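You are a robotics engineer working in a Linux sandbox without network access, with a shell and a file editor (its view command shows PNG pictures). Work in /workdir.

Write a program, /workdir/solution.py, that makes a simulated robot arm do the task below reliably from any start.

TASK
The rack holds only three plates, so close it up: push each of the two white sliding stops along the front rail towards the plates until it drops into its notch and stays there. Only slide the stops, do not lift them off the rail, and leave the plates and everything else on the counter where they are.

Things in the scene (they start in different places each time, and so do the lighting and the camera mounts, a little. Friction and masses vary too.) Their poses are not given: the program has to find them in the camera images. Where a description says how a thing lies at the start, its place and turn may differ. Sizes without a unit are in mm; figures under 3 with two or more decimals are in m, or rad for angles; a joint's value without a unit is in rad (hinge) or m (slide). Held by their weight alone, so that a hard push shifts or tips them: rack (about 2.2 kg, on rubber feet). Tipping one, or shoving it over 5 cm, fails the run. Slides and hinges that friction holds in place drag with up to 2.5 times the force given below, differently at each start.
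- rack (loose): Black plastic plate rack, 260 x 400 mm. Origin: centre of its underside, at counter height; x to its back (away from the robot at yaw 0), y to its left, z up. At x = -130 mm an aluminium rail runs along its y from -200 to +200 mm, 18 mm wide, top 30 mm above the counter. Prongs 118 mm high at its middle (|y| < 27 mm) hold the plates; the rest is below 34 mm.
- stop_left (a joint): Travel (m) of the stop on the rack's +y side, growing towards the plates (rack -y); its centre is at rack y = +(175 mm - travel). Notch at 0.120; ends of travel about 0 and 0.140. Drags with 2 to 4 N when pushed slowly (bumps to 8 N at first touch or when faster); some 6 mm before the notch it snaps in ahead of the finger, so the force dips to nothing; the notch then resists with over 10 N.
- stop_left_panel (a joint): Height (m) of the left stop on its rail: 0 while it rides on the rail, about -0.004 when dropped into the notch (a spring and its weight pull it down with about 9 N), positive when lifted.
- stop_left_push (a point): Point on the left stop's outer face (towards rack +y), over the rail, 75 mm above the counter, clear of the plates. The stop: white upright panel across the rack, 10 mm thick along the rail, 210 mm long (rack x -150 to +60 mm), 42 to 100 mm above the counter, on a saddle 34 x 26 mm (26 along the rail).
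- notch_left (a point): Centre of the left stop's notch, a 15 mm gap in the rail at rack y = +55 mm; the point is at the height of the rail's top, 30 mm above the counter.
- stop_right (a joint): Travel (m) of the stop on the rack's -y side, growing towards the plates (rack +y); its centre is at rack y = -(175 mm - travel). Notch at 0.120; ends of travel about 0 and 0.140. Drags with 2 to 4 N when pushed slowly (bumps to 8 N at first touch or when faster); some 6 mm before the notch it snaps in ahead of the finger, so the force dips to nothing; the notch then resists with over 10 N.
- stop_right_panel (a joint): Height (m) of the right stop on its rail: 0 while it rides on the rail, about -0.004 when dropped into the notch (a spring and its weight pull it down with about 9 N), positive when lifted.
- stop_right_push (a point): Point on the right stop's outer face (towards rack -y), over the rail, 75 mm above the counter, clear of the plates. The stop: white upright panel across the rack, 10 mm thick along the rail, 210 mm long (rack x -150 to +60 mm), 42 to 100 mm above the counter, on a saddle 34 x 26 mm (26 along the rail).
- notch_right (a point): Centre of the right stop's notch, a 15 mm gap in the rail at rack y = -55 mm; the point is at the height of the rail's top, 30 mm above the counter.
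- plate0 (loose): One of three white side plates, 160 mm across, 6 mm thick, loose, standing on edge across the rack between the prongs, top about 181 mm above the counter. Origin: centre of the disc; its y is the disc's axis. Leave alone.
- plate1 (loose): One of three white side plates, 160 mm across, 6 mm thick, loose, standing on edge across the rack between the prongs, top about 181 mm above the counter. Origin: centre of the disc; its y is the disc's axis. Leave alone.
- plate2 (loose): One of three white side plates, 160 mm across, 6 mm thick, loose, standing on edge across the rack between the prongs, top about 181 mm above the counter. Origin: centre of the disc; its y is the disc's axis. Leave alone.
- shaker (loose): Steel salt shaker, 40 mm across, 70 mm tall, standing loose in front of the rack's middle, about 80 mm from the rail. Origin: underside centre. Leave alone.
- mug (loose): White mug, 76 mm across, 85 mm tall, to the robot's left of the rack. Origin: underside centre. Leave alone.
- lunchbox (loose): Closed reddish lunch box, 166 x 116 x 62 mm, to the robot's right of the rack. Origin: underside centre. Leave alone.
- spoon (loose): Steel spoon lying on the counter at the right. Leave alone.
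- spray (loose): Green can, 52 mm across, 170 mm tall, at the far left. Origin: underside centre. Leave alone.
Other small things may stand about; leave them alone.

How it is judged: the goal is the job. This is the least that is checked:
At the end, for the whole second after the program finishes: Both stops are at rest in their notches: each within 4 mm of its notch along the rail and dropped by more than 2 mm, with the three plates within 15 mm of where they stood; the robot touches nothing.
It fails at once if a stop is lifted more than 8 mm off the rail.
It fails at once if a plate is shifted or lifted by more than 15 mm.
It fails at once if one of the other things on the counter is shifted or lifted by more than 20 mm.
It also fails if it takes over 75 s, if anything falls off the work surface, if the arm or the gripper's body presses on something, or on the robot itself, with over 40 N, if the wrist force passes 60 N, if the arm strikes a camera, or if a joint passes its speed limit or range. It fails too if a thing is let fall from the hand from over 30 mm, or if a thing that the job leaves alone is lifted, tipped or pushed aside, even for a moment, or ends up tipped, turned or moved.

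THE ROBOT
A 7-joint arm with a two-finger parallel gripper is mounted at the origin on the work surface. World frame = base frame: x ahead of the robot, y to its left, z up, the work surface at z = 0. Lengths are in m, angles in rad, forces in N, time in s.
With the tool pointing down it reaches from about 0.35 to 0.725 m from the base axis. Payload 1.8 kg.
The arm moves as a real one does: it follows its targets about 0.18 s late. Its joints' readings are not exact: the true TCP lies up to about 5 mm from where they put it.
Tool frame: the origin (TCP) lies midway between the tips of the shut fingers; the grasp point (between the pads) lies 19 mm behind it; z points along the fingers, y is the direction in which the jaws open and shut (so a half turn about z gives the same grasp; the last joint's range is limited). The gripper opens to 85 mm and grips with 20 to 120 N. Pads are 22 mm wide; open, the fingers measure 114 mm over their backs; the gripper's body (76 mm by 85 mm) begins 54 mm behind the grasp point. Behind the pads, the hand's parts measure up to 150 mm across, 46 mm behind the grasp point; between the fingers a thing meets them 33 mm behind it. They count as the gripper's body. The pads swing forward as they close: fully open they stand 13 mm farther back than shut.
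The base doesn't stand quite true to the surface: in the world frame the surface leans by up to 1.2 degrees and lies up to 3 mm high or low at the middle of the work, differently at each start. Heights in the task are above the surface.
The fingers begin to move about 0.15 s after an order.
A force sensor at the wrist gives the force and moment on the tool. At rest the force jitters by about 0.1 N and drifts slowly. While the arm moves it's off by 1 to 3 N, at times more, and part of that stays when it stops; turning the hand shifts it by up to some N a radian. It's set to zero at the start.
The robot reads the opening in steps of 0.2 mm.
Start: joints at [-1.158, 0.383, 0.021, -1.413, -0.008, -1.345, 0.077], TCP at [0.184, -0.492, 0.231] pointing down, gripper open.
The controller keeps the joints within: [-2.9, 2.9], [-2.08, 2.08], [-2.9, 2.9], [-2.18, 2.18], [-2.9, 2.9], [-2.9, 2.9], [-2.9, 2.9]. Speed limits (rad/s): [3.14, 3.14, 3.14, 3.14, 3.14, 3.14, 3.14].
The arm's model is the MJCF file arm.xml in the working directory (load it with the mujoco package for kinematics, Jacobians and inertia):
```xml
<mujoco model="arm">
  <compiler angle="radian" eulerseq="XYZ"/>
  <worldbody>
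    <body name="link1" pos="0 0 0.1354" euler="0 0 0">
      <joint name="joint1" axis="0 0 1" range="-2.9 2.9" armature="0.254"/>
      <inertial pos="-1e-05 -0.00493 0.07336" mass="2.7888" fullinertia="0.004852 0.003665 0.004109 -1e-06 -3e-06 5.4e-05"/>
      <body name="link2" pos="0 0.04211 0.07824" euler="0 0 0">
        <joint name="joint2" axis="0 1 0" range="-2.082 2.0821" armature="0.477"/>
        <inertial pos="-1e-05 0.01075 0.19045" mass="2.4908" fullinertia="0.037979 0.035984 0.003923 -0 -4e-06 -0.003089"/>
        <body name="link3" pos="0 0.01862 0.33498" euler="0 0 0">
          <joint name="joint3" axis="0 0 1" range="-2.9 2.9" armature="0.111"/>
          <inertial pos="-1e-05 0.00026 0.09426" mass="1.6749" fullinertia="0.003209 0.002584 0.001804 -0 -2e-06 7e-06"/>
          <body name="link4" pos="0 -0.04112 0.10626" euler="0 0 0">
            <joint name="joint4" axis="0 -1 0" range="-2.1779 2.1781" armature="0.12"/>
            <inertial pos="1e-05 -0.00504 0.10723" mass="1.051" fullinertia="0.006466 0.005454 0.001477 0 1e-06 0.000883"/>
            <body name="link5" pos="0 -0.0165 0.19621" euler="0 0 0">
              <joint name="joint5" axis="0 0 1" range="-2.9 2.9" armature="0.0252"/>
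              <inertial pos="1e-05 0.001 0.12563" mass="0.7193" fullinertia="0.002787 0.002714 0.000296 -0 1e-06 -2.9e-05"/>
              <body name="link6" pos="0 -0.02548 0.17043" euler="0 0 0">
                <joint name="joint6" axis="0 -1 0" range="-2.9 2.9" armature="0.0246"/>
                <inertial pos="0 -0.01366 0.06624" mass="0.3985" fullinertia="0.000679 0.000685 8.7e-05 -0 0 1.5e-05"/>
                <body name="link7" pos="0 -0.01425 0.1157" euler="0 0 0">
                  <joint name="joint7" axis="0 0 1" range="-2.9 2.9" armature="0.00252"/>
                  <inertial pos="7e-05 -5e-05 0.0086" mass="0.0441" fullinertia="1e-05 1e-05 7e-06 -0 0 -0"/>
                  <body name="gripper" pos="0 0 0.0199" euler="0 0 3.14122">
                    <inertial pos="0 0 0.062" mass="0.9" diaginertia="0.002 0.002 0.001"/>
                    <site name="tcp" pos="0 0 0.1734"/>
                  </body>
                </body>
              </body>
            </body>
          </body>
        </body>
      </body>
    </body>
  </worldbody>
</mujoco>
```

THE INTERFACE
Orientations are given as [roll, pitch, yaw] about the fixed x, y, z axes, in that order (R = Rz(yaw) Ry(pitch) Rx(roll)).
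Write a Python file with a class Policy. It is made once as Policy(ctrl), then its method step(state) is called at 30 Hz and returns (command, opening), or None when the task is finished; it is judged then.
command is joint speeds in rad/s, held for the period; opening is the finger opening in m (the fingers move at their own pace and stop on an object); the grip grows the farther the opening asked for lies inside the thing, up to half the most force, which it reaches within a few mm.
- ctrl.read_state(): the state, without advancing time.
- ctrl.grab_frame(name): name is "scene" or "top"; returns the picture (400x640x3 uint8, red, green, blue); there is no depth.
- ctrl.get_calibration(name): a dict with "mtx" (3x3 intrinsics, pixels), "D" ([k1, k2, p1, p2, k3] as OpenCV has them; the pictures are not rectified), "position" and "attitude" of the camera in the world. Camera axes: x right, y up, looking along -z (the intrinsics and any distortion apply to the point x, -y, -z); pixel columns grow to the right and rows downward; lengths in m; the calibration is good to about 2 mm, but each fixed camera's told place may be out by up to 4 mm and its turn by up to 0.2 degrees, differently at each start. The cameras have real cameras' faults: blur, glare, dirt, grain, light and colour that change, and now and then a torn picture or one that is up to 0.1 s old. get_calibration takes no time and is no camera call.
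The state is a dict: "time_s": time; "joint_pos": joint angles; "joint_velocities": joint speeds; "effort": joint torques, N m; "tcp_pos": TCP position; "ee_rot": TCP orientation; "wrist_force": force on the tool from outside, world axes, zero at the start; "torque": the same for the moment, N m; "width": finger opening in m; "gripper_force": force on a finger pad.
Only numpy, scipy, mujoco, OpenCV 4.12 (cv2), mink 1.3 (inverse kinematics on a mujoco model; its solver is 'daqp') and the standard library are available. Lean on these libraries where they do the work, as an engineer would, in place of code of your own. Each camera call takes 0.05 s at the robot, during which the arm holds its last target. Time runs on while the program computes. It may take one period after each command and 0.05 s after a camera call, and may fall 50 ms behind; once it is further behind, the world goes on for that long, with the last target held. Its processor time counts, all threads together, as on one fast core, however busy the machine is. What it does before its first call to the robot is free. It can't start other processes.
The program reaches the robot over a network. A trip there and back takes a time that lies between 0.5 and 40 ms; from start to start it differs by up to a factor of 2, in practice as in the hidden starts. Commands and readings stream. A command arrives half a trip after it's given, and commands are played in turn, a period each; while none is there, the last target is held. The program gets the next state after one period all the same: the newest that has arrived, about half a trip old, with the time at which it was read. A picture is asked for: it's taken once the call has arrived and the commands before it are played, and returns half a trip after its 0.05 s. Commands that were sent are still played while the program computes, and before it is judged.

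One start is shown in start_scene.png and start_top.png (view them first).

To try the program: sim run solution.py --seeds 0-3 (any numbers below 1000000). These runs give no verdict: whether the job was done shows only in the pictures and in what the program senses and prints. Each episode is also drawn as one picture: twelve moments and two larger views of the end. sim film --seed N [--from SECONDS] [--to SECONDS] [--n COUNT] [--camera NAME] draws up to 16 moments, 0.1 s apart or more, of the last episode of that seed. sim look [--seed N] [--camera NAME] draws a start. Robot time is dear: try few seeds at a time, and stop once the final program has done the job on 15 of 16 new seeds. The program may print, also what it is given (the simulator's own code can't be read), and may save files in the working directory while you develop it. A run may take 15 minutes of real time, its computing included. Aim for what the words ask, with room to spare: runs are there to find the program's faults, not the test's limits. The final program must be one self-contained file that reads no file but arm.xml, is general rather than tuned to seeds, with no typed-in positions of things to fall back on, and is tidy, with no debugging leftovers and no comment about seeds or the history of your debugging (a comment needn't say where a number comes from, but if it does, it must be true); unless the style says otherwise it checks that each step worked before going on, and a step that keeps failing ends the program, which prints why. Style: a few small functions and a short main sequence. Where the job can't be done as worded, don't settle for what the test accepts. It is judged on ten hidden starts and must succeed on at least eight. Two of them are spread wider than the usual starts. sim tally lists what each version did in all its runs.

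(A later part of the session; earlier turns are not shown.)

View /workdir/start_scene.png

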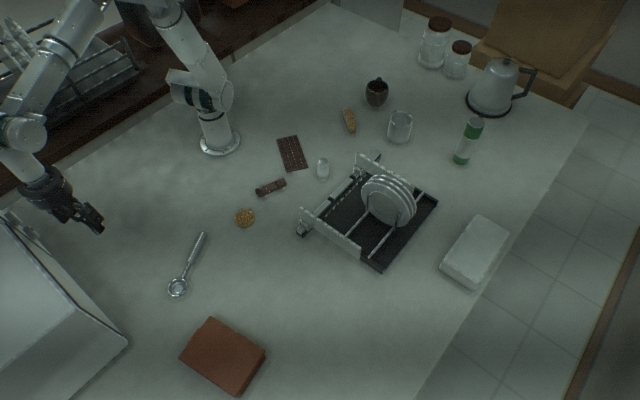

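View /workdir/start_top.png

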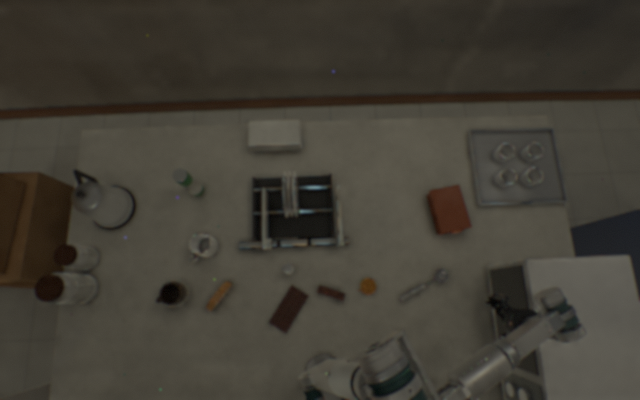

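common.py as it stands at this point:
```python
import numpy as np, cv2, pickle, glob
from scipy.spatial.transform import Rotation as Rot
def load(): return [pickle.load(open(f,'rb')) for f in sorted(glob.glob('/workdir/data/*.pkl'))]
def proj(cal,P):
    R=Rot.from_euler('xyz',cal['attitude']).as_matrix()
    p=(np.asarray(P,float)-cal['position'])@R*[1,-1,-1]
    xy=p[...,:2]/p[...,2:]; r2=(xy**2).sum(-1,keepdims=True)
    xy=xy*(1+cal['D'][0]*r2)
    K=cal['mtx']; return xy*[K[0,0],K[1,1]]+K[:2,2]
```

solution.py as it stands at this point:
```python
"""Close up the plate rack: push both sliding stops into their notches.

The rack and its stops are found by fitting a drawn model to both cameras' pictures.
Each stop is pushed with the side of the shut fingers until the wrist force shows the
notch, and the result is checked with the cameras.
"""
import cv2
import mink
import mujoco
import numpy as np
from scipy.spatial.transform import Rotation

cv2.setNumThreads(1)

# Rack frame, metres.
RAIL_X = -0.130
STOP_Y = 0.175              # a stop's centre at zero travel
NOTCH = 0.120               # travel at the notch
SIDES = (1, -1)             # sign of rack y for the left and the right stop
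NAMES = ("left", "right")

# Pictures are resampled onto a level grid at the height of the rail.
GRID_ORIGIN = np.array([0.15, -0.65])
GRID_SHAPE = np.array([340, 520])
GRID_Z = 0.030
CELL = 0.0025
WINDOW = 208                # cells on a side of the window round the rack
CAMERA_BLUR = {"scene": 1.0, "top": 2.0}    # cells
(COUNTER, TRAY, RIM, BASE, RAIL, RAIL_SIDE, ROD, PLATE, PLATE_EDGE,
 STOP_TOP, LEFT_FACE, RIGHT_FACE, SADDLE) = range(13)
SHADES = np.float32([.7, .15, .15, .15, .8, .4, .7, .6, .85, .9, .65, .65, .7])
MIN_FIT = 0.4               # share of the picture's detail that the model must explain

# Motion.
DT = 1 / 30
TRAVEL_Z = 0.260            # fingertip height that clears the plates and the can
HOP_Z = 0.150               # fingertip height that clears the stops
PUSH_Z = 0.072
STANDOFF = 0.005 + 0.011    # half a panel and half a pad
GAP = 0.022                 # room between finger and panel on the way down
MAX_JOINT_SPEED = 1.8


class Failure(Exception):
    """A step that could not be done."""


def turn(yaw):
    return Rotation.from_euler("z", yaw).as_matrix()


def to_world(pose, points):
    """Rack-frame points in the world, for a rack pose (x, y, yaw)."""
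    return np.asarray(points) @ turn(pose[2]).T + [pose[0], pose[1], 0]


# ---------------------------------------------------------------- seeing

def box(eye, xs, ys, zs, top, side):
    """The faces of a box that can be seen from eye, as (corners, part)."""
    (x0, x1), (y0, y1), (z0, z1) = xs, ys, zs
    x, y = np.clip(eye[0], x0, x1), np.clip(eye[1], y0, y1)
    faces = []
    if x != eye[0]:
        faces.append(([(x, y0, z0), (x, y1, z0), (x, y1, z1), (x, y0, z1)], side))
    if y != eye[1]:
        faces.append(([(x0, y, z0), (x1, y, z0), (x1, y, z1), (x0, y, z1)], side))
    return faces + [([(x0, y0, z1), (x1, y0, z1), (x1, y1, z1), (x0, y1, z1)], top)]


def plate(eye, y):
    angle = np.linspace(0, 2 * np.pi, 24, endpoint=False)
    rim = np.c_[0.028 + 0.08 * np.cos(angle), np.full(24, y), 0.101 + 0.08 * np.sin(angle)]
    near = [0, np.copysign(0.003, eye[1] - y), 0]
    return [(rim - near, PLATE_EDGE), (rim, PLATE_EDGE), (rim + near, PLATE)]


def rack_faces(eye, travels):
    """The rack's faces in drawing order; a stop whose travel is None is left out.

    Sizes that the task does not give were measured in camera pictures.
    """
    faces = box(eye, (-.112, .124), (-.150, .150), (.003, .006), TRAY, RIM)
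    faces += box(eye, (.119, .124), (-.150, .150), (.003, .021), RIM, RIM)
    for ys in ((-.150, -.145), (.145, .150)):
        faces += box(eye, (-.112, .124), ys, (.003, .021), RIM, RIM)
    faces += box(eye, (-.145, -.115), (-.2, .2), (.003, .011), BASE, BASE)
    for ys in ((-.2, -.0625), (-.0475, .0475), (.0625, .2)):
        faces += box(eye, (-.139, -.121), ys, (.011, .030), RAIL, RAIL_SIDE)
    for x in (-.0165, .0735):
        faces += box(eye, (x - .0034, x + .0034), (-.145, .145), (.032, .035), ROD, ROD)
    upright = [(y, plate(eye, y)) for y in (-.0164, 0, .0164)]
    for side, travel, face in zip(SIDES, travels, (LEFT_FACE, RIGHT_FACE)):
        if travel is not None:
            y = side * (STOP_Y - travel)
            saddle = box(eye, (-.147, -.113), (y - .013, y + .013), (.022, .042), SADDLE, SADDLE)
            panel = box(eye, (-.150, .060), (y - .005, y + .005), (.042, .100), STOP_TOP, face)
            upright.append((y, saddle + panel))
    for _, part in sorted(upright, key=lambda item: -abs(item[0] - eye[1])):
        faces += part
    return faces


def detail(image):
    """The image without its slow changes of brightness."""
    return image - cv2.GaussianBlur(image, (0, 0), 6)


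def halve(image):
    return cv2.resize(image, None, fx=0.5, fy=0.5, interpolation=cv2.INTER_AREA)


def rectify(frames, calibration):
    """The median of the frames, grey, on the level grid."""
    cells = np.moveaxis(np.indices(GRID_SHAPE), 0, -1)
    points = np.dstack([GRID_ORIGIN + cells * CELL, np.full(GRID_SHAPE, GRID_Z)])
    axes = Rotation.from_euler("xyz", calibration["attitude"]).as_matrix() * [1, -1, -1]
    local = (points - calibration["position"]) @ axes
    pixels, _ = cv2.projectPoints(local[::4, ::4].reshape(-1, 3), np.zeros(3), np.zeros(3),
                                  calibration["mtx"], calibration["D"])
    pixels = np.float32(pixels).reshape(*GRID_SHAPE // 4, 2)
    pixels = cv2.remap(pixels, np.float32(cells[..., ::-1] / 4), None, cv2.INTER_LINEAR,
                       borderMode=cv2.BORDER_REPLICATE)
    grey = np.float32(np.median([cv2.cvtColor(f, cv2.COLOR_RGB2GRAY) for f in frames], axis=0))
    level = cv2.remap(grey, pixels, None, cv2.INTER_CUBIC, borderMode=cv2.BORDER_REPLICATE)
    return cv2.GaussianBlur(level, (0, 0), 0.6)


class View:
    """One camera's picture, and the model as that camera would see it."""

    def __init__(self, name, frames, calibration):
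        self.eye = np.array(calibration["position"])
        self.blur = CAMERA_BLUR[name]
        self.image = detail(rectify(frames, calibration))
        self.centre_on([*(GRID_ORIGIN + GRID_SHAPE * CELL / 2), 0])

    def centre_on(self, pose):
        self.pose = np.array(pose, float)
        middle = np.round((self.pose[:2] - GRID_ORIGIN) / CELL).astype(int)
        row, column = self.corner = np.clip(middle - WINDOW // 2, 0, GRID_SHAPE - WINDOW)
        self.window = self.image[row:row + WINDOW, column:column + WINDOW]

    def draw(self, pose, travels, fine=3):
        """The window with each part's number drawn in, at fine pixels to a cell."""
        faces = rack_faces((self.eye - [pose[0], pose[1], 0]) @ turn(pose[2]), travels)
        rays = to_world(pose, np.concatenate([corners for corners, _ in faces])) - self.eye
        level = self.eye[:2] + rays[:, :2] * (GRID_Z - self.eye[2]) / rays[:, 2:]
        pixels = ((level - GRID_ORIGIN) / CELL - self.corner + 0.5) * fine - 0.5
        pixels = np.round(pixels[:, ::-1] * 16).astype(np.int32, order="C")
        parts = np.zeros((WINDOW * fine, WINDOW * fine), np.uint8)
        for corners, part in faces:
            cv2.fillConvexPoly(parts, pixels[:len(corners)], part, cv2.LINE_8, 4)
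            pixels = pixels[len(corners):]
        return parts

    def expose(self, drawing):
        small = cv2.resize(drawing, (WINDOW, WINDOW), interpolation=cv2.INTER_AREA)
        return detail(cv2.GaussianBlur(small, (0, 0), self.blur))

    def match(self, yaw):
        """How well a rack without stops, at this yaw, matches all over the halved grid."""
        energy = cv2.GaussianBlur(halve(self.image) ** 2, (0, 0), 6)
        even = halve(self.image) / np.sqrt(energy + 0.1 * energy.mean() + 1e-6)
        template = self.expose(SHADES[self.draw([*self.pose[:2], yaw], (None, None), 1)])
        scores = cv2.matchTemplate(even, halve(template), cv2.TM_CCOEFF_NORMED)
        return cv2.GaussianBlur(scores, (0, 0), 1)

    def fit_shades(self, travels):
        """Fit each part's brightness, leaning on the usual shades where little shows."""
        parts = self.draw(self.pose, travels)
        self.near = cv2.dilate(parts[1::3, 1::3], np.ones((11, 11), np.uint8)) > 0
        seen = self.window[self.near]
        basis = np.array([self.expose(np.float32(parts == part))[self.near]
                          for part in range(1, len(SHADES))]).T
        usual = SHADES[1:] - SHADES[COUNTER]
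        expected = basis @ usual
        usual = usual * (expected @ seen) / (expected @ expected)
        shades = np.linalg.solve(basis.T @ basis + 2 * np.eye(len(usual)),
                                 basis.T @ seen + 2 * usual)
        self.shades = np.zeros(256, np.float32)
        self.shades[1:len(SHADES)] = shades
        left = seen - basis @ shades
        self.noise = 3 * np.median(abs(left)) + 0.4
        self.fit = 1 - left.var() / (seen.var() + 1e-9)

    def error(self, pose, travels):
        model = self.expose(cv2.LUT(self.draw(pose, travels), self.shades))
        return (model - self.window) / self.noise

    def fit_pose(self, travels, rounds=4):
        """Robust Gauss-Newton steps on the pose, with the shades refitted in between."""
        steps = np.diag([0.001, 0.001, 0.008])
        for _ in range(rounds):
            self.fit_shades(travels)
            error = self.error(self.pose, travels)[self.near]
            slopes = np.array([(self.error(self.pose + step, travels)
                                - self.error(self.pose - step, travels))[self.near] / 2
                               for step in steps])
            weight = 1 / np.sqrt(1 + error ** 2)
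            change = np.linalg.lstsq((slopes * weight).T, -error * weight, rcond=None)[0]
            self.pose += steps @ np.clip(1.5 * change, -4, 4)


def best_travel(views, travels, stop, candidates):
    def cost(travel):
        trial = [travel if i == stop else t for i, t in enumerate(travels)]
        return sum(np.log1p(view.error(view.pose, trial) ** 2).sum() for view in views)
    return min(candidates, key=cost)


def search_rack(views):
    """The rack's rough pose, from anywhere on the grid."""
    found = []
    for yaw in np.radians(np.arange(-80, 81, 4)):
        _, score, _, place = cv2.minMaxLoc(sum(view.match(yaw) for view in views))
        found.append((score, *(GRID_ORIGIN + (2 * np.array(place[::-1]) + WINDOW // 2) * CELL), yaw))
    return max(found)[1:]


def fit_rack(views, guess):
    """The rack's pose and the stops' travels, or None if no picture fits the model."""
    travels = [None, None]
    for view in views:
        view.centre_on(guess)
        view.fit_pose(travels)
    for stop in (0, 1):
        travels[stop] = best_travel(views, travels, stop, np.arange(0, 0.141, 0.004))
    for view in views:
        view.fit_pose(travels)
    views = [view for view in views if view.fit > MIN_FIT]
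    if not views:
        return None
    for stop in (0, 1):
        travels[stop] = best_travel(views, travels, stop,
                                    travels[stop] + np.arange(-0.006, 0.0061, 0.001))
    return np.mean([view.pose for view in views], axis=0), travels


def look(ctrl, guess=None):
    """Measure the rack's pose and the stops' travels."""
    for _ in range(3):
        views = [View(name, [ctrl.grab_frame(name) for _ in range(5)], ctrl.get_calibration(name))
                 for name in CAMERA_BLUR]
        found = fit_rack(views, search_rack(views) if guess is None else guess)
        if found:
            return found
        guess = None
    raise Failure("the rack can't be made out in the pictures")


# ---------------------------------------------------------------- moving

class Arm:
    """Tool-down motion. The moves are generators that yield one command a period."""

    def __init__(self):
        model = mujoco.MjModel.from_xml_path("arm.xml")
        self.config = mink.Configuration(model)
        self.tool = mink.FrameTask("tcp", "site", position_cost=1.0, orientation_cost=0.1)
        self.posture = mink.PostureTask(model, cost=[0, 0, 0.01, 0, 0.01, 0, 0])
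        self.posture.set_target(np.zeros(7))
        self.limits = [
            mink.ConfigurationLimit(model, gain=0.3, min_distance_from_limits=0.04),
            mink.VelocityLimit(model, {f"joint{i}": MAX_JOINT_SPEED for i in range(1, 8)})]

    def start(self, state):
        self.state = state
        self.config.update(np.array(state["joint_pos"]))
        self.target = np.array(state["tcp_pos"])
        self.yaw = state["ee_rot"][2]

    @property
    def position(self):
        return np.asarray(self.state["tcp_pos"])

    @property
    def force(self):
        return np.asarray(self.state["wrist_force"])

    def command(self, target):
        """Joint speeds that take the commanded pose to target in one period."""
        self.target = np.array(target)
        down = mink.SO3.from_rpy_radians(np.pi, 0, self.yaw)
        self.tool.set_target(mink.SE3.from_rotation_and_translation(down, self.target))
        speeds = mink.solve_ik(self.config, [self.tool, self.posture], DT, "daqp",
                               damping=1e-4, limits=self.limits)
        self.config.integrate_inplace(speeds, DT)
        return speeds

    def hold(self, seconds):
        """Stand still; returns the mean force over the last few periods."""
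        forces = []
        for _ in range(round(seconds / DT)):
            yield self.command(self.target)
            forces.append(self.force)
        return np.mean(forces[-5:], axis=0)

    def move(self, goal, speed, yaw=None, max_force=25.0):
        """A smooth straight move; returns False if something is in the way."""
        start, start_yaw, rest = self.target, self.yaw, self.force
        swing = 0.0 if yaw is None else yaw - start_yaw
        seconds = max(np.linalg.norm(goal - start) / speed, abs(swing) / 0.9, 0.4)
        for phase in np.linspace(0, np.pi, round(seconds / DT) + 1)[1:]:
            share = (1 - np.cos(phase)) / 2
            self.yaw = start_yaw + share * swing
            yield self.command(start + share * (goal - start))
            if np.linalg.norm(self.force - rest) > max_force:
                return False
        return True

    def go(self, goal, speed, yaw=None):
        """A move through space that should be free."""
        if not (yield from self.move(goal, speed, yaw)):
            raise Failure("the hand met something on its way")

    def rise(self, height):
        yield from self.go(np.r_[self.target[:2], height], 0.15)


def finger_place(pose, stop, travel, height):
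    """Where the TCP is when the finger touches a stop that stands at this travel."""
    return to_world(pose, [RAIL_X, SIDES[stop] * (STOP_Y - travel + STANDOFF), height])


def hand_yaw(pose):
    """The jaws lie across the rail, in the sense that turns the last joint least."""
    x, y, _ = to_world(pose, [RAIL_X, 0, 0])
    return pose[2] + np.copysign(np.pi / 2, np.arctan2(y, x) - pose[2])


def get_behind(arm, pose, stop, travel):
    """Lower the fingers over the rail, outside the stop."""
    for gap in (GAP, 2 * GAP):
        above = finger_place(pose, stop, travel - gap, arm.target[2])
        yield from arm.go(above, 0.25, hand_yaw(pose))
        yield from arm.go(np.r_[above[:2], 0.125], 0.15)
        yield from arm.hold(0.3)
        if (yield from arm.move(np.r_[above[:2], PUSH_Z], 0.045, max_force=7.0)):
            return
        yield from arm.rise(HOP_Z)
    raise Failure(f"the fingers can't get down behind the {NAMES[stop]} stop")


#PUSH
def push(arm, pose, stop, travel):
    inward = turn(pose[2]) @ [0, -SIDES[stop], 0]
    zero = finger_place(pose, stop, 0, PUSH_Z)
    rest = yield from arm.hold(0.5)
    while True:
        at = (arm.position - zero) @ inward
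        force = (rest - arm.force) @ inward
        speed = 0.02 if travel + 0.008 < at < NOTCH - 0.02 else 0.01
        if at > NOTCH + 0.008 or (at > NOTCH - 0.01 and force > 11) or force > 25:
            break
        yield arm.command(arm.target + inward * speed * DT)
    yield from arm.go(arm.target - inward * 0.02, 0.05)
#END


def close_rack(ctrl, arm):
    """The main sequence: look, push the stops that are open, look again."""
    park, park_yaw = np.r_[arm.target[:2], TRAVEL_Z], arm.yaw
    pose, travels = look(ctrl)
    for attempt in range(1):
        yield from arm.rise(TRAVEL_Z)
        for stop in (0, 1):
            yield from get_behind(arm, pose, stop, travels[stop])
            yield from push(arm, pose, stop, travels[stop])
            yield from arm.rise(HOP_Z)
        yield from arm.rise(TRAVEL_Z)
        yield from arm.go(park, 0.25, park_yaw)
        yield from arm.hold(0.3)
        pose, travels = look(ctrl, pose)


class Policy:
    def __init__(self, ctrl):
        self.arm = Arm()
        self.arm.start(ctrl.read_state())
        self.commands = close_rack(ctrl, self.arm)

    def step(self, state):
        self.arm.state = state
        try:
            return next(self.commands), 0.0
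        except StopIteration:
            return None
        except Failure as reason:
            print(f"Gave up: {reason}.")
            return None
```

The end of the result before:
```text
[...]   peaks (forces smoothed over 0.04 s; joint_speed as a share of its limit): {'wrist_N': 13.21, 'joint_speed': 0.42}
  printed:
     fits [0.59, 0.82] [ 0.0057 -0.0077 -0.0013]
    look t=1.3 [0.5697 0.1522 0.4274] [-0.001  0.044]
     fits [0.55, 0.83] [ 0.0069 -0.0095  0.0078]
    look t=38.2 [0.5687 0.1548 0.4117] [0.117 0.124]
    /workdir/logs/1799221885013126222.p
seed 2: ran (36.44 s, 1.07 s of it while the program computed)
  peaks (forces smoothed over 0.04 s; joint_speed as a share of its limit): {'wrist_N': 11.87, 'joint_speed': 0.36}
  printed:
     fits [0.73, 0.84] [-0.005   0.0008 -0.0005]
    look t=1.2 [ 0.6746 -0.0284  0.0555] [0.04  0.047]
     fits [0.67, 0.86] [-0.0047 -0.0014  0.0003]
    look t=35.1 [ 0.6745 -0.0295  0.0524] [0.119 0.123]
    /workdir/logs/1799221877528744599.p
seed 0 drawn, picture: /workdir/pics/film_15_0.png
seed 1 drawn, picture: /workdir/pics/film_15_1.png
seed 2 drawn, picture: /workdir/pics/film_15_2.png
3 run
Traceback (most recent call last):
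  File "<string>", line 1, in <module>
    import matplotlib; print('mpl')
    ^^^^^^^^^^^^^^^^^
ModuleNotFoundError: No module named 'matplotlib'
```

```bash
cd /workdir; cat > plot.py <<'E'
import sys,glob,pickle,numpy as np,cv2
import solution as S
n=int(sys.argv[1]); T=[]
for f in sorted(glob.glob('logs/*.p'))[-n:]:
    L=pickle.load(open(f,'rb')); row=[]
    for a,b,pose,stop,tr in L['push'][:2]:
        st=L['steps'][a:b]; inw=S.turn(pose[2])@[0,-S.SIDES[stop],0]; z=S.finger_place(pose,stop,0,S.PUSH_Z); lat=S.turn(pose[2])[:,0]
        P=np.array([s[0]['tcp_pos'] for s in st]); F=np.array([s[0]['wrist_force'] for s in st]); C=np.array([s[1] for s in st]); F=F-F[10:15].mean(0)
        at=(P-z)@inw
        im=np.full((330,950,3),255,np.uint8)
        X=lambda a:((np.asarray(a)+.03)*5700).astype(int); Y=lambda f:(240-np.asarray(f)*14).astype(int)
        for g in range(-5,17,5): cv2.line(im,(0,int(Y(g))),(950,int(Y(g))),(200,)*3)
        for g in np.arange(-.02,.14,.01): cv2.line(im,(int(X(g)),0),(int(X(g)),330),(225,)*3)
        for g in (tr,.12): cv2.line(im,(int(X(g)),0),(int(X(g)),330),(0,0,0))
        k=at.argmax()+3
        for y,c in ((F[:,2],(255,0,0)),(F@lat,(0,170,0)),((P[:,2]-S.PUSH_Z)*1000,(200,0,200)),((C-P)@inw*1000,(0,170,200)),(-F@inw,(0,0,255))):
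            cv2.polylines(im,[np.c_[X(at),Y(y)][:k].astype(np.int32)],False,c,1,cv2.LINE_AA)
        cv2.putText(im,f[-8:]+' %d'%stop,(5,15),0,.5,(0,0,0)); row.append(im)
    while len(row)<2: row.append(np.full((330,950,3),255,np.uint8))
    T.append(np.hstack(row))
cv2.imwrite('p.png',np.vstack(T))
E
python plot.py 3
```

View /workdir/p.png

View /workdir/pics/film_15_1.png

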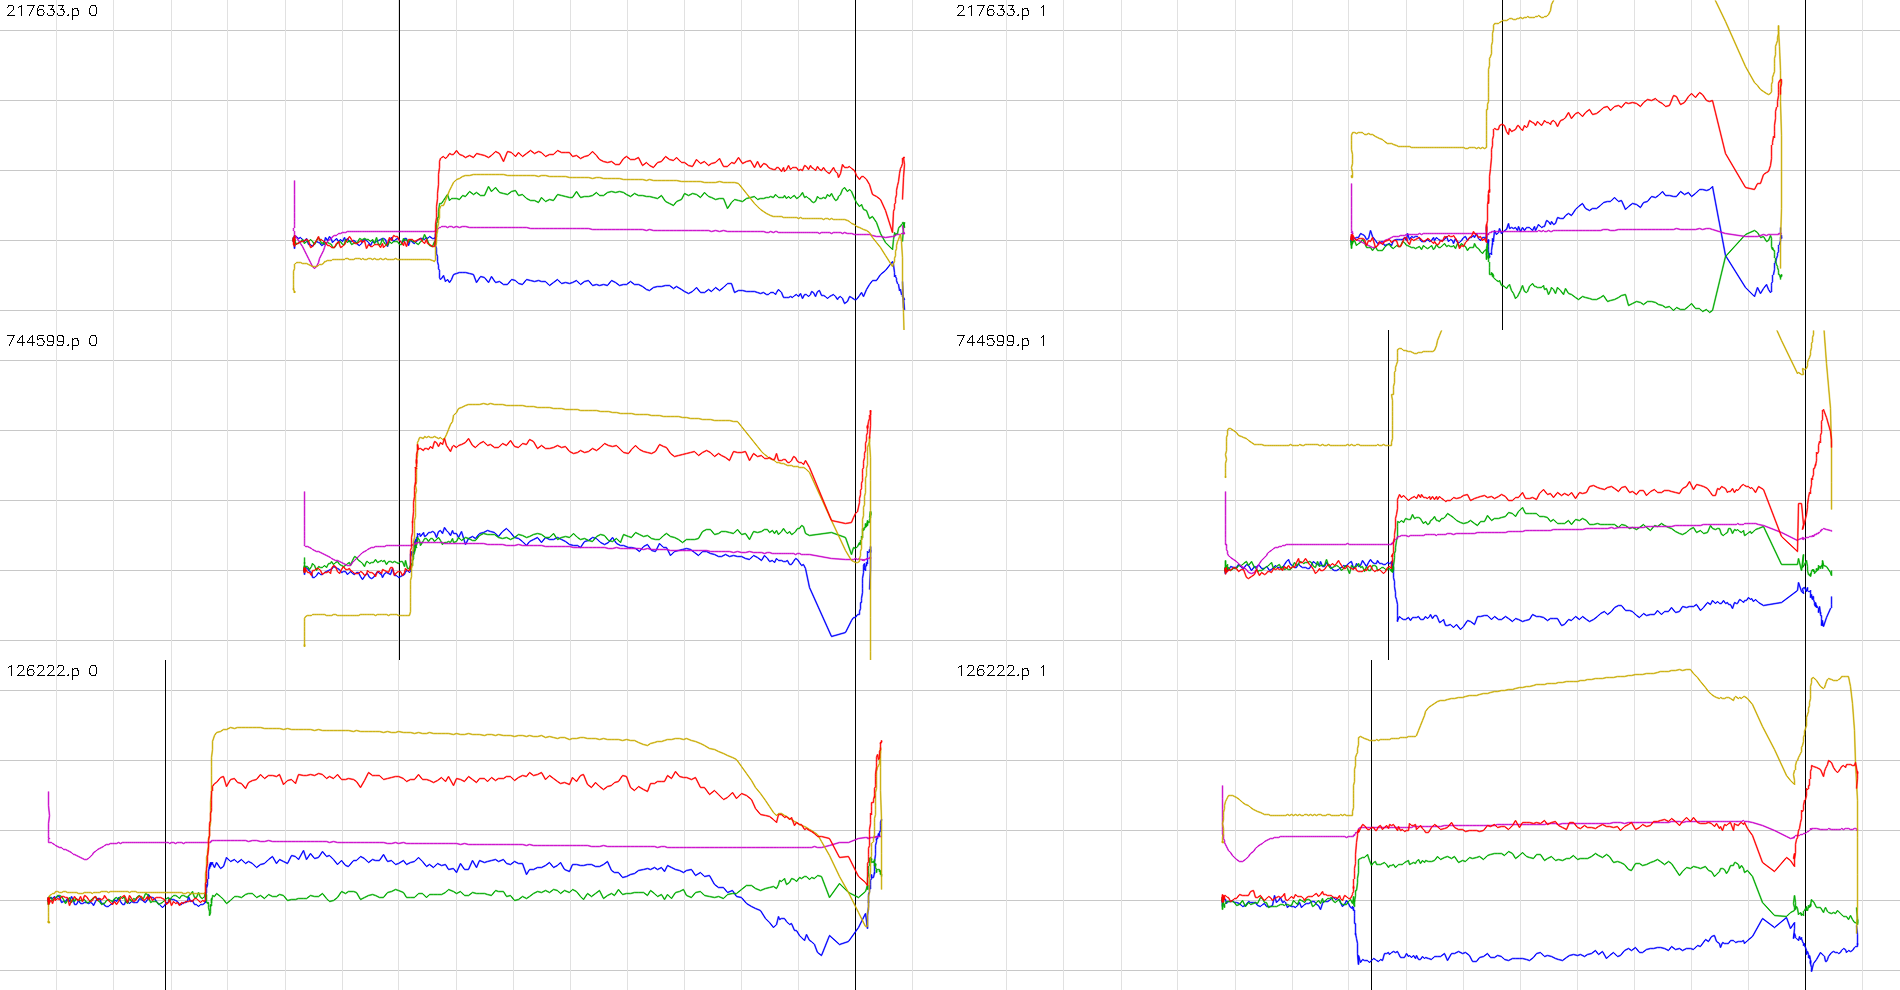

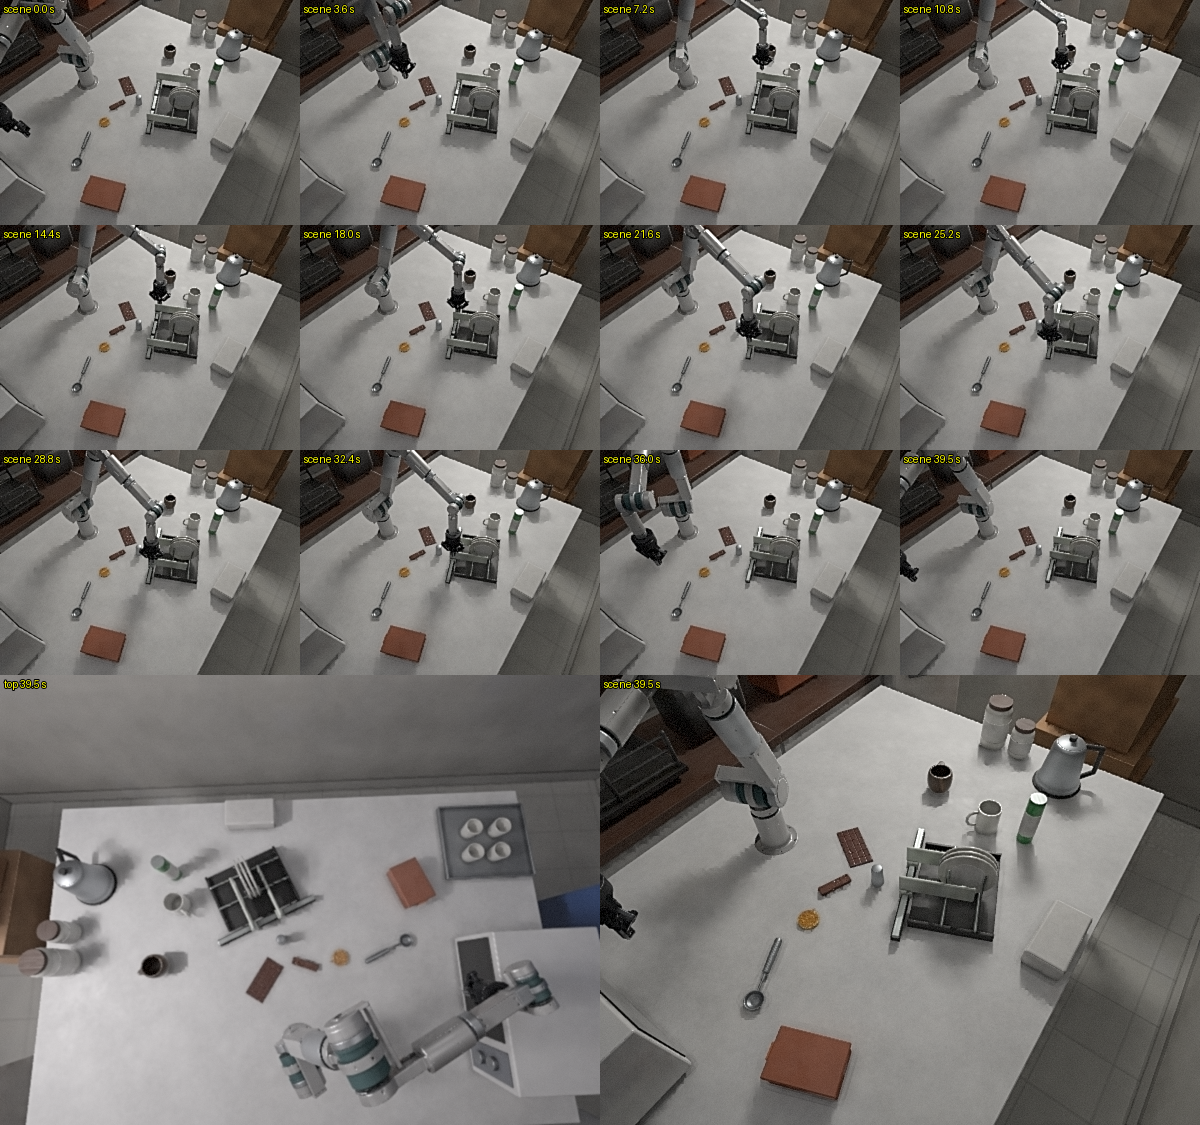

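```bash
cd /workdir; cat > vt.py <<'E'
import sys,glob,pickle,numpy as np,cv2
import solution as S
np.set_printoptions(precision=4,suppress=True,linewidth=200)
T=[]
for f in sorted(glob.glob('logs/*.p'))[-int(sys.argv[1]):]:
    L=pickle.load(open(f,'rb'))
    vs=[S.View(*a) for a in L['frames'][-2:]]
    p,tr=S.fit_rack(vs,L['looks'][0][0])
    print(f[-8:],p-L['looks'][0][0],np.array(tr),[np.array([S.best_travel([v],tr,k,np.arange(.1,.14,.001)) for k in (0,1)]) for v in vs],np.array([v.fit for v in vs]))
    for v,a in zip(vs,L['frames'][-2:]):
        Lb=v.draw(v.pose,tr,3); r,c=v.corner
        im=cv2.resize(S.rectify(*a[1:])[r:r+S.WINDOW,c:c+S.WINDOW],None,fx=3,fy=3,interpolation=cv2.INTER_CUBIC); im=cv2.cvtColor(cv2.normalize(im,None,0,255,cv2.NORM_MINMAX).astype(np.uint8),cv2.COLOR_GRAY2BGR)
        e=(Lb!=np.roll(Lb,1,0))|(Lb!=np.roll(Lb,1,1)); im[e]=im[e]*.6+np.array([0,0,100]); T.append(im[::-1,::-1])
cv2.imwrite('o.png',np.vstack([np.hstack(T[0:6:2]),np.hstack(T[1:6:2])]))
E
OPENBLAS_NUM_THREADS=1 python vt.py 3
```

View /workdir/o.png

```text
217633.p [ 0.0003  0.0005 -0.0017] [0.125 0.116] [array([0.127, 0.114]), array([0.124, 0.117])] [0.671 0.783]
744599.p [-0.0001 -0.001  -0.0031] [0.119 0.123] [array([0.119, 0.123]), array([0.119, 0.123])] [0.6687 0.8552]
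126222.p [-0.001   0.0026 -0.0157] [0.117 0.124] [array([0.118, 0.123]), array([0.116, 0.125])] [0.5518 0.8276]
```

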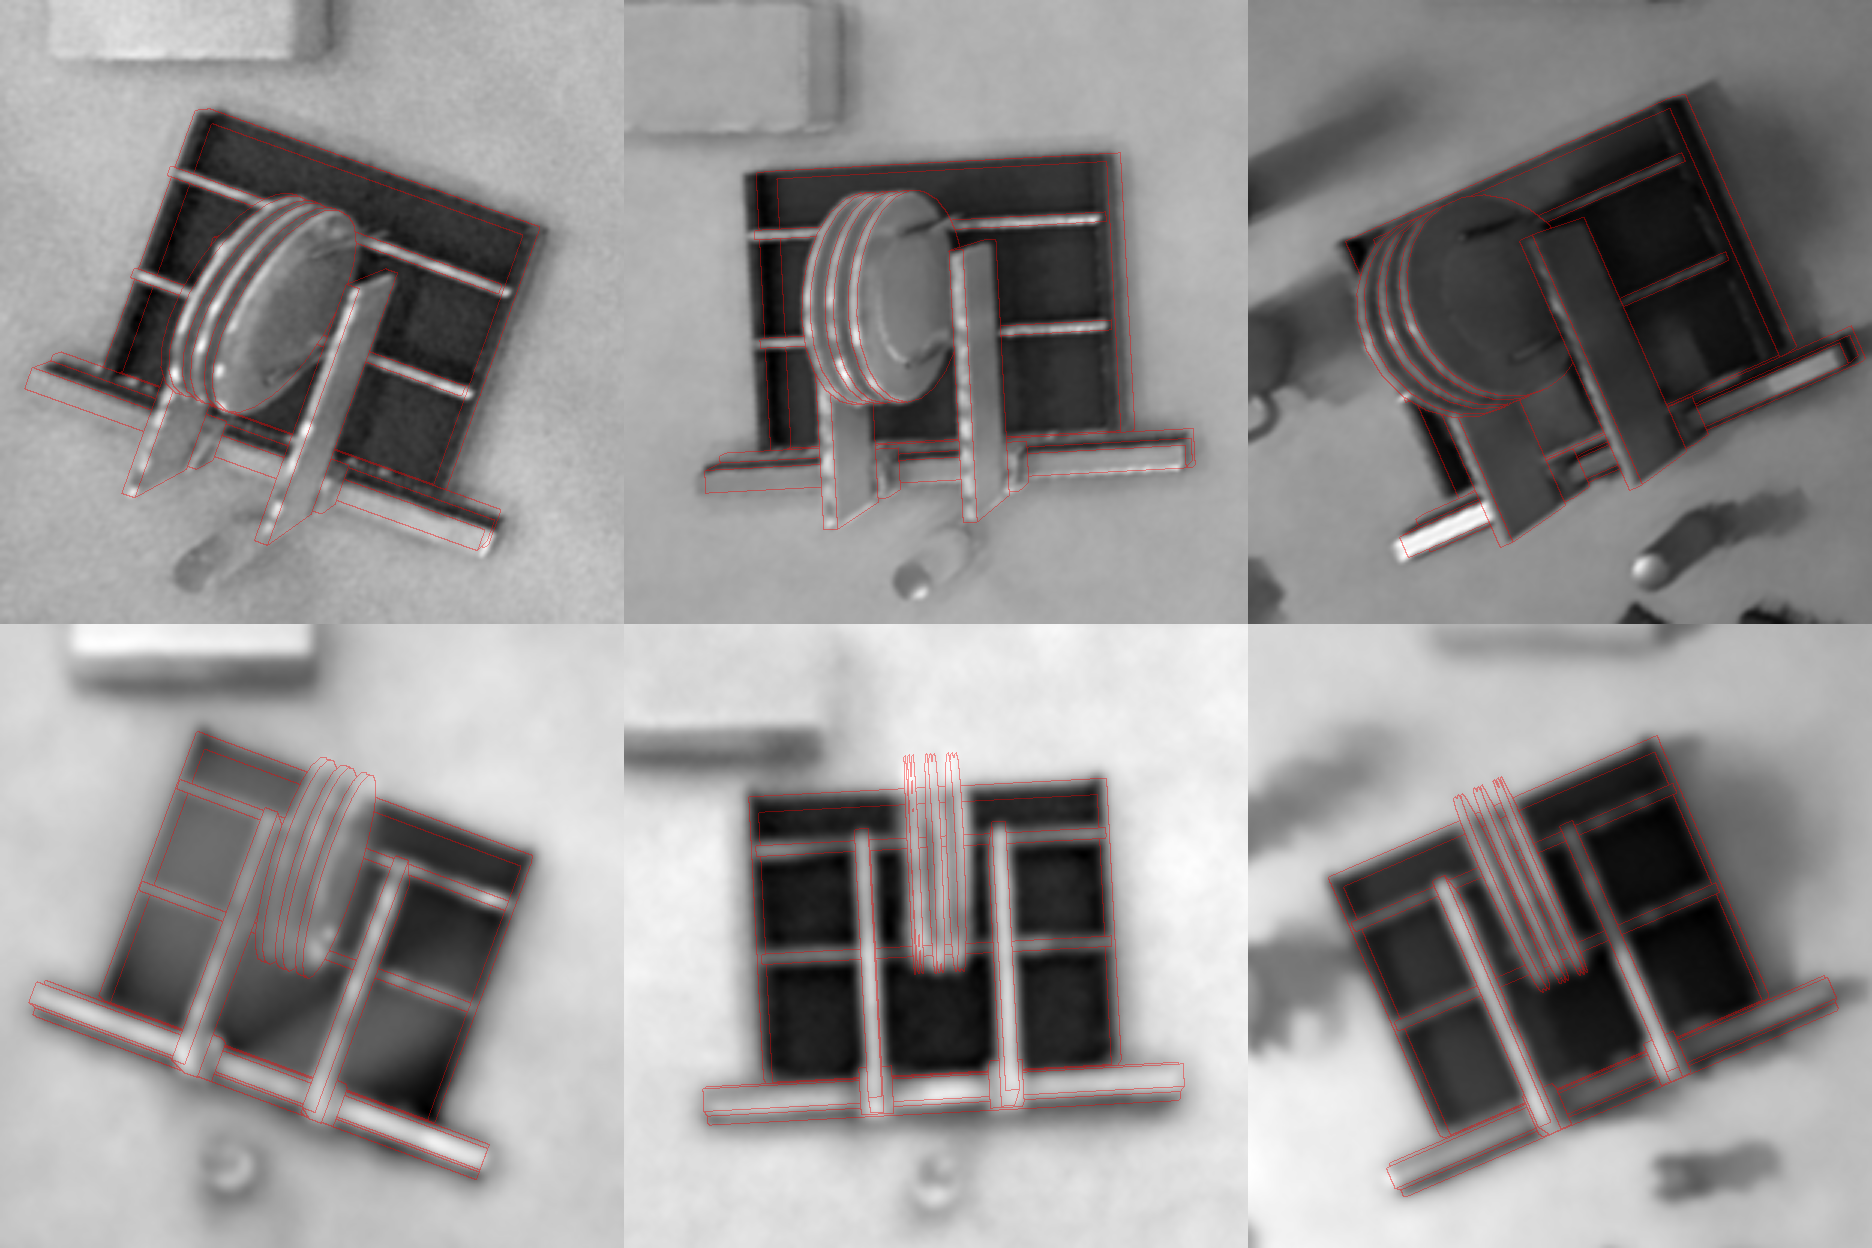

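```bash
cd /workdir; python - <<'E'
s=open('solution.py').read()
def rep(a,b):
    global s
    assert s.count(a)==1,a
    s=s.replace(a,b)
rep('''def plate(eye, y):
    angle = np.linspace(0, 2 * np.pi, 24, endpoint=False)
    rim = np.c_[0.028 + 0.08 * np.cos(angle), np.full(24, y), 0.101 + 0.08 * np.sin(angle)]
''','''def plate(eye, y, lean):
    """A plate's faces; lean is how far its top stands aside."""
    angle = np.linspace(0, 2 * np.pi, 24, endpoint=False)
    across, up = np.cos(angle), np.sin(angle)
    rim = np.c_[0.028 + 0.08 * across, y + lean * (1 + up) / 2, 0.101 + 0.08 * up]
''')
rep("def rack_faces(eye, travels):","def rack_faces(eye, leans, travels):")
rep("[(y, plate(eye, y)) for y in (-.0164, 0, .0164)]","[(y, plate(eye, y, lean)) for y, lean in zip((-.0164, 0, .0164), leans)]")
rep("        self.pose = np.array(pose, float)\n","        self.pose = np.r_[pose, 0.0, 0.0, 0.0]      # x, y, yaw and each plate's lean\n")
rep("        faces = rack_faces((self.eye - [pose[0], pose[1], 0]) @ turn(pose[2]), travels)\n","        eye = (self.eye - [pose[0], pose[1], 0]) @ turn(pose[2])\n        faces = rack_faces(eye, pose[3:], travels)\n")
rep("        template = self.expose(SHADES[self.draw([*self.pose[:2], yaw], (None, None), 1)])\n","        template = self.expose(SHADES[self.draw([*self.pose[:2], yaw, 0, 0, 0], (None, None), 1)])\n")
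rep("np.diag([0.001, 0.001, 0.008])","np.diag([0.001, 0.001, 0.008, 0.0015, 0.0015, 0.0015])")
rep("            self.pose += steps @ np.clip(1.5 * change, -4, 4)\n","            self.pose += steps @ np.clip(1.5 * change, -4, 4)\n            self.pose[3:] = np.clip(self.pose[3:], -0.012, 0.012)\n")
rep("np.mean([view.pose for view in views], axis=0)","np.mean([view.pose[:3] for view in views], axis=0)")
open('solution.py','w').write(s)
E
sed -i 's/np.array(\[v.fit for v in vs\]))/np.array([v.fit for v in vs]),vs[0].pose[3:],vs[1].pose[3:])/' vt.py
cat > vt0.py <<'E'
from common import *
import solution as S,time
np.set_printoptions(precision=4,suppress=True,linewidth=220)
for d in load():
    t=time.process_time()
    vs=[S.View(n,d[n],d[n+'_cal']) for n in ('scene','top')]
    g=S.search_rack(vs); p,tr=S.fit_rack(vs,g)
    print(p,np.array(g)-p,np.array(tr),(vs[0].pose-vs[1].pose)[:3],vs[0].pose[3:],vs[1].pose[3:],np.array([v.fit for v in vs]).round(2),'%.1f'%(time.process_time()-t))
E
export OPENBLAS_NUM_THREADS=1; python vt.py 3; python vt0.py
```

```text
217633.p [-0.0001 -0.0006 -0.0025] [0.124 0.116] [array([0.125, 0.116]), array([0.124, 0.117])] [0.7201 0.7843] [0.0036 0.0034 0.0025] [ 0.0022  0.0012 -0.0021]
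744599.p [-0.0003  0.0034 -0.0029] [0.123 0.119] [array([0.124, 0.118]), array([0.123, 0.119])] [0.7352 0.8863] [-0.0063 -0.0061 -0.0062] [-0.0083 -0.0059 -0.0049]
126222.p [-0.0024  0.0057 -0.0176] [0.12  0.121] [array([0.122, 0.119]), array([0.12 , 0.121])] [0.6108 0.8283] [-0.0037 -0.0039 -0.0045] [-0.0025 -0.0039 -0.0032]
[ 0.6819 -0.0483  0.2396] [-0.0019 -0.0017 -0.0302] [0.021 0.063] [-0.0015  0.0026 -0.0022] [-0.006  -0.0049 -0.0054] [ 0.001  -0.0007 -0.0024] [0.59 0.83] 1.4
[0.5695 0.1524 0.4287] [ 0.0005 -0.0024 -0.0098] [0.    0.043] [ 0.0053 -0.0063  0.0004] [-0.0015 -0.0016 -0.0028] [ 0.0007 -0.      0.0013] [0.61 0.82] 1.3
[ 0.6745 -0.0274  0.0566] [ 0.0005 -0.0026  0.0132] [0.04  0.047] [-0.0052  0.0023  0.0026] [-0.0026 -0.0024 -0.0024] [-0.0019 -0.002  -0.0014] [0.74 0.84] 1.5
[ 0.6126  0.0626 -0.3486] [ 0.0024  0.0024 -0.0004] [0.037 0.068] [-0.0071  0.0007  0.0095] [0.006  0.0056 0.0045] [0.0101 0.0089 0.0005] [0.69 0.78] 1.9
[0.6503 0.0701 0.1325] [-0.0003 -0.0001  0.0071] [ 0.028 -0.002] [-0.0002  0.004  -0.0006] [-0.0027 -0.0021 -0.002 ] [-0.0017 -0.0017 -0.0011] [0.62 0.8 ] 1.3
[0.5718 0.049  0.0013] [-0.0018  0.001  -0.0013] [0.079 0.02 ] [ 0.0031  0.0016 -0.0005] [-0.0029  0.0001 -0.0005] [-0.003  -0.0007 -0.0003] [0.68 0.9 ] 1.6
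[0.6067 0.1225 0.0102] [-0.0017  0.0025 -0.0102] [0.067 0.024] [-0.0011 -0.0028  0.0094] [0.0058 0.0054 0.0048] [ 0.0029  0.0015 -0.0001] [0.69 0.83] 1.8
[ 0.6103 -0.0862 -0.6054] [-0.0003  0.0012 -0.0229] [0.037 0.056] [0.0005 0.0023 0.0008] [0.0031 0.0031 0.0025] [-0.0004  0.002   0.0032] [0.8  0.88] 1.7
[0.5892 0.0739 0.3756] [ 0.0008 -0.0039 -0.0266] [0.036 0.059] [ 0.0065 -0.0013 -0.0053] [-0.001  -0.0008 -0.0015] [-0.0008 -0.001  -0.0018] [0.75 0.87] 1.4
[ 0.5974 -0.0903 -0.2477] [-0.0024  0.0003 -0.0316] [0.053 0.014] [0.0034 0.0001 0.0002] [-0.0009 -0.0011 -0.0016] [0.0049 0.0023 0.0031] [0.74 0.7 ] 1.9
[ 0.6509 -0.0546 -0.18  ] [-0.0009 -0.0004 -0.0294] [0.011 0.019] [0.0055 0.0051 0.0103] [-0.0024 -0.0022 -0.0026] [0.0005 0.0005 0.0011] [0.8  0.84] 1.2
[ 0.6131 -0.1047  0.1064] [ 0.0019 -0.0003 -0.0366] [0.008 0.076] [-0.0062  0.0025  0.0033] [-0.0007 -0.0009 -0.0014] [0.0002 0.0021 0.0051] [0.77 0.9 ] 1.1
```

```bash
cd /workdir; cat > vt2.py <<'E'
import sys,glob,pickle,numpy as np,cv2
import solution as S
np.set_printoptions(precision=4,suppress=True,linewidth=200)
for f in sorted(glob.glob('logs/*.p'))[-3:]:
  L=pickle.load(open(f,'rb'))
  for fr in (L['frames'][:2],L['frames'][-2:]):
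    vs=[S.View(*a) for a in fr]
    p,tr=S.fit_rack(vs,L['looks'][0][0]); print(f[-8:],p,np.array(tr))
    for v in vs:
        t=list(tr)
        for i in range(6):
            v.fit_pose(t,3)
            for k in (0,1): t[k]=S.best_travel([v],t,k,t[k]+np.arange(-.003,.0031,.0005))
        print('   ',v.pose,np.array(t),v.fit)
E
OPENBLAS_NUM_THREADS=1 python vt2.py
```

```text
217633.p [ 0.6126  0.0626 -0.3487] [0.037 0.068]
    [ 0.6091  0.0633 -0.3448  0.0058  0.0054  0.0043] [0.037 0.068] 0.6913258682597058
    [ 0.6161  0.0622 -0.3531  0.0101  0.0089  0.0007] [0.0395 0.069 ] 0.797083488208436
217633.p [ 0.6132  0.0641 -0.3501] [0.124 0.116]
    [ 0.6102  0.066  -0.347   0.0026  0.0024  0.0015] [0.1265 0.1145] 0.7207415723247339
    [ 0.6163  0.0626 -0.3541  0.0022  0.0012 -0.0017] [0.1235 0.1195] 0.7942514366614798
744599.p [ 0.6745 -0.0273  0.0565] [0.04  0.047]
    [ 0.6718 -0.025   0.0577 -0.0038 -0.0037 -0.0036] [0.041  0.0445] 0.7552175352416972
    [ 0.677  -0.0275  0.0549 -0.0027 -0.0025 -0.0016] [0.041  0.0465] 0.8516856397248348
744599.p [ 0.6743 -0.025   0.0525] [0.123 0.119]
    [ 0.6718 -0.0237  0.0541 -0.0074 -0.0072 -0.0074] [0.1255 0.117 ] 0.7562545779288302
    [ 0.6768 -0.0256  0.0504 -0.0079 -0.0054 -0.0046] [0.1225 0.119 ] 0.9036621045755548
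126222.p [0.5694 0.1524 0.4279] [0.    0.043]
    [ 0.5716  0.15    0.4277  0.012   0.012  -0.012 ] [0.0005 0.0415] 0.5910224630720484
    [ 0.5668  0.1568  0.4268 -0.     -0.001   0.0004] [0.0005 0.043 ] 0.8205662632885884
126222.p [0.5672 0.1579 0.4098] [0.12  0.121]
    [ 0.5703  0.1544  0.4148 -0.0047 -0.0049 -0.0055] [0.1225 0.1185] 0.6209054025544003
    [ 0.5644  0.1618  0.4067 -0.0022 -0.0034 -0.0023] [0.12  0.122] 0.841547207267986
```

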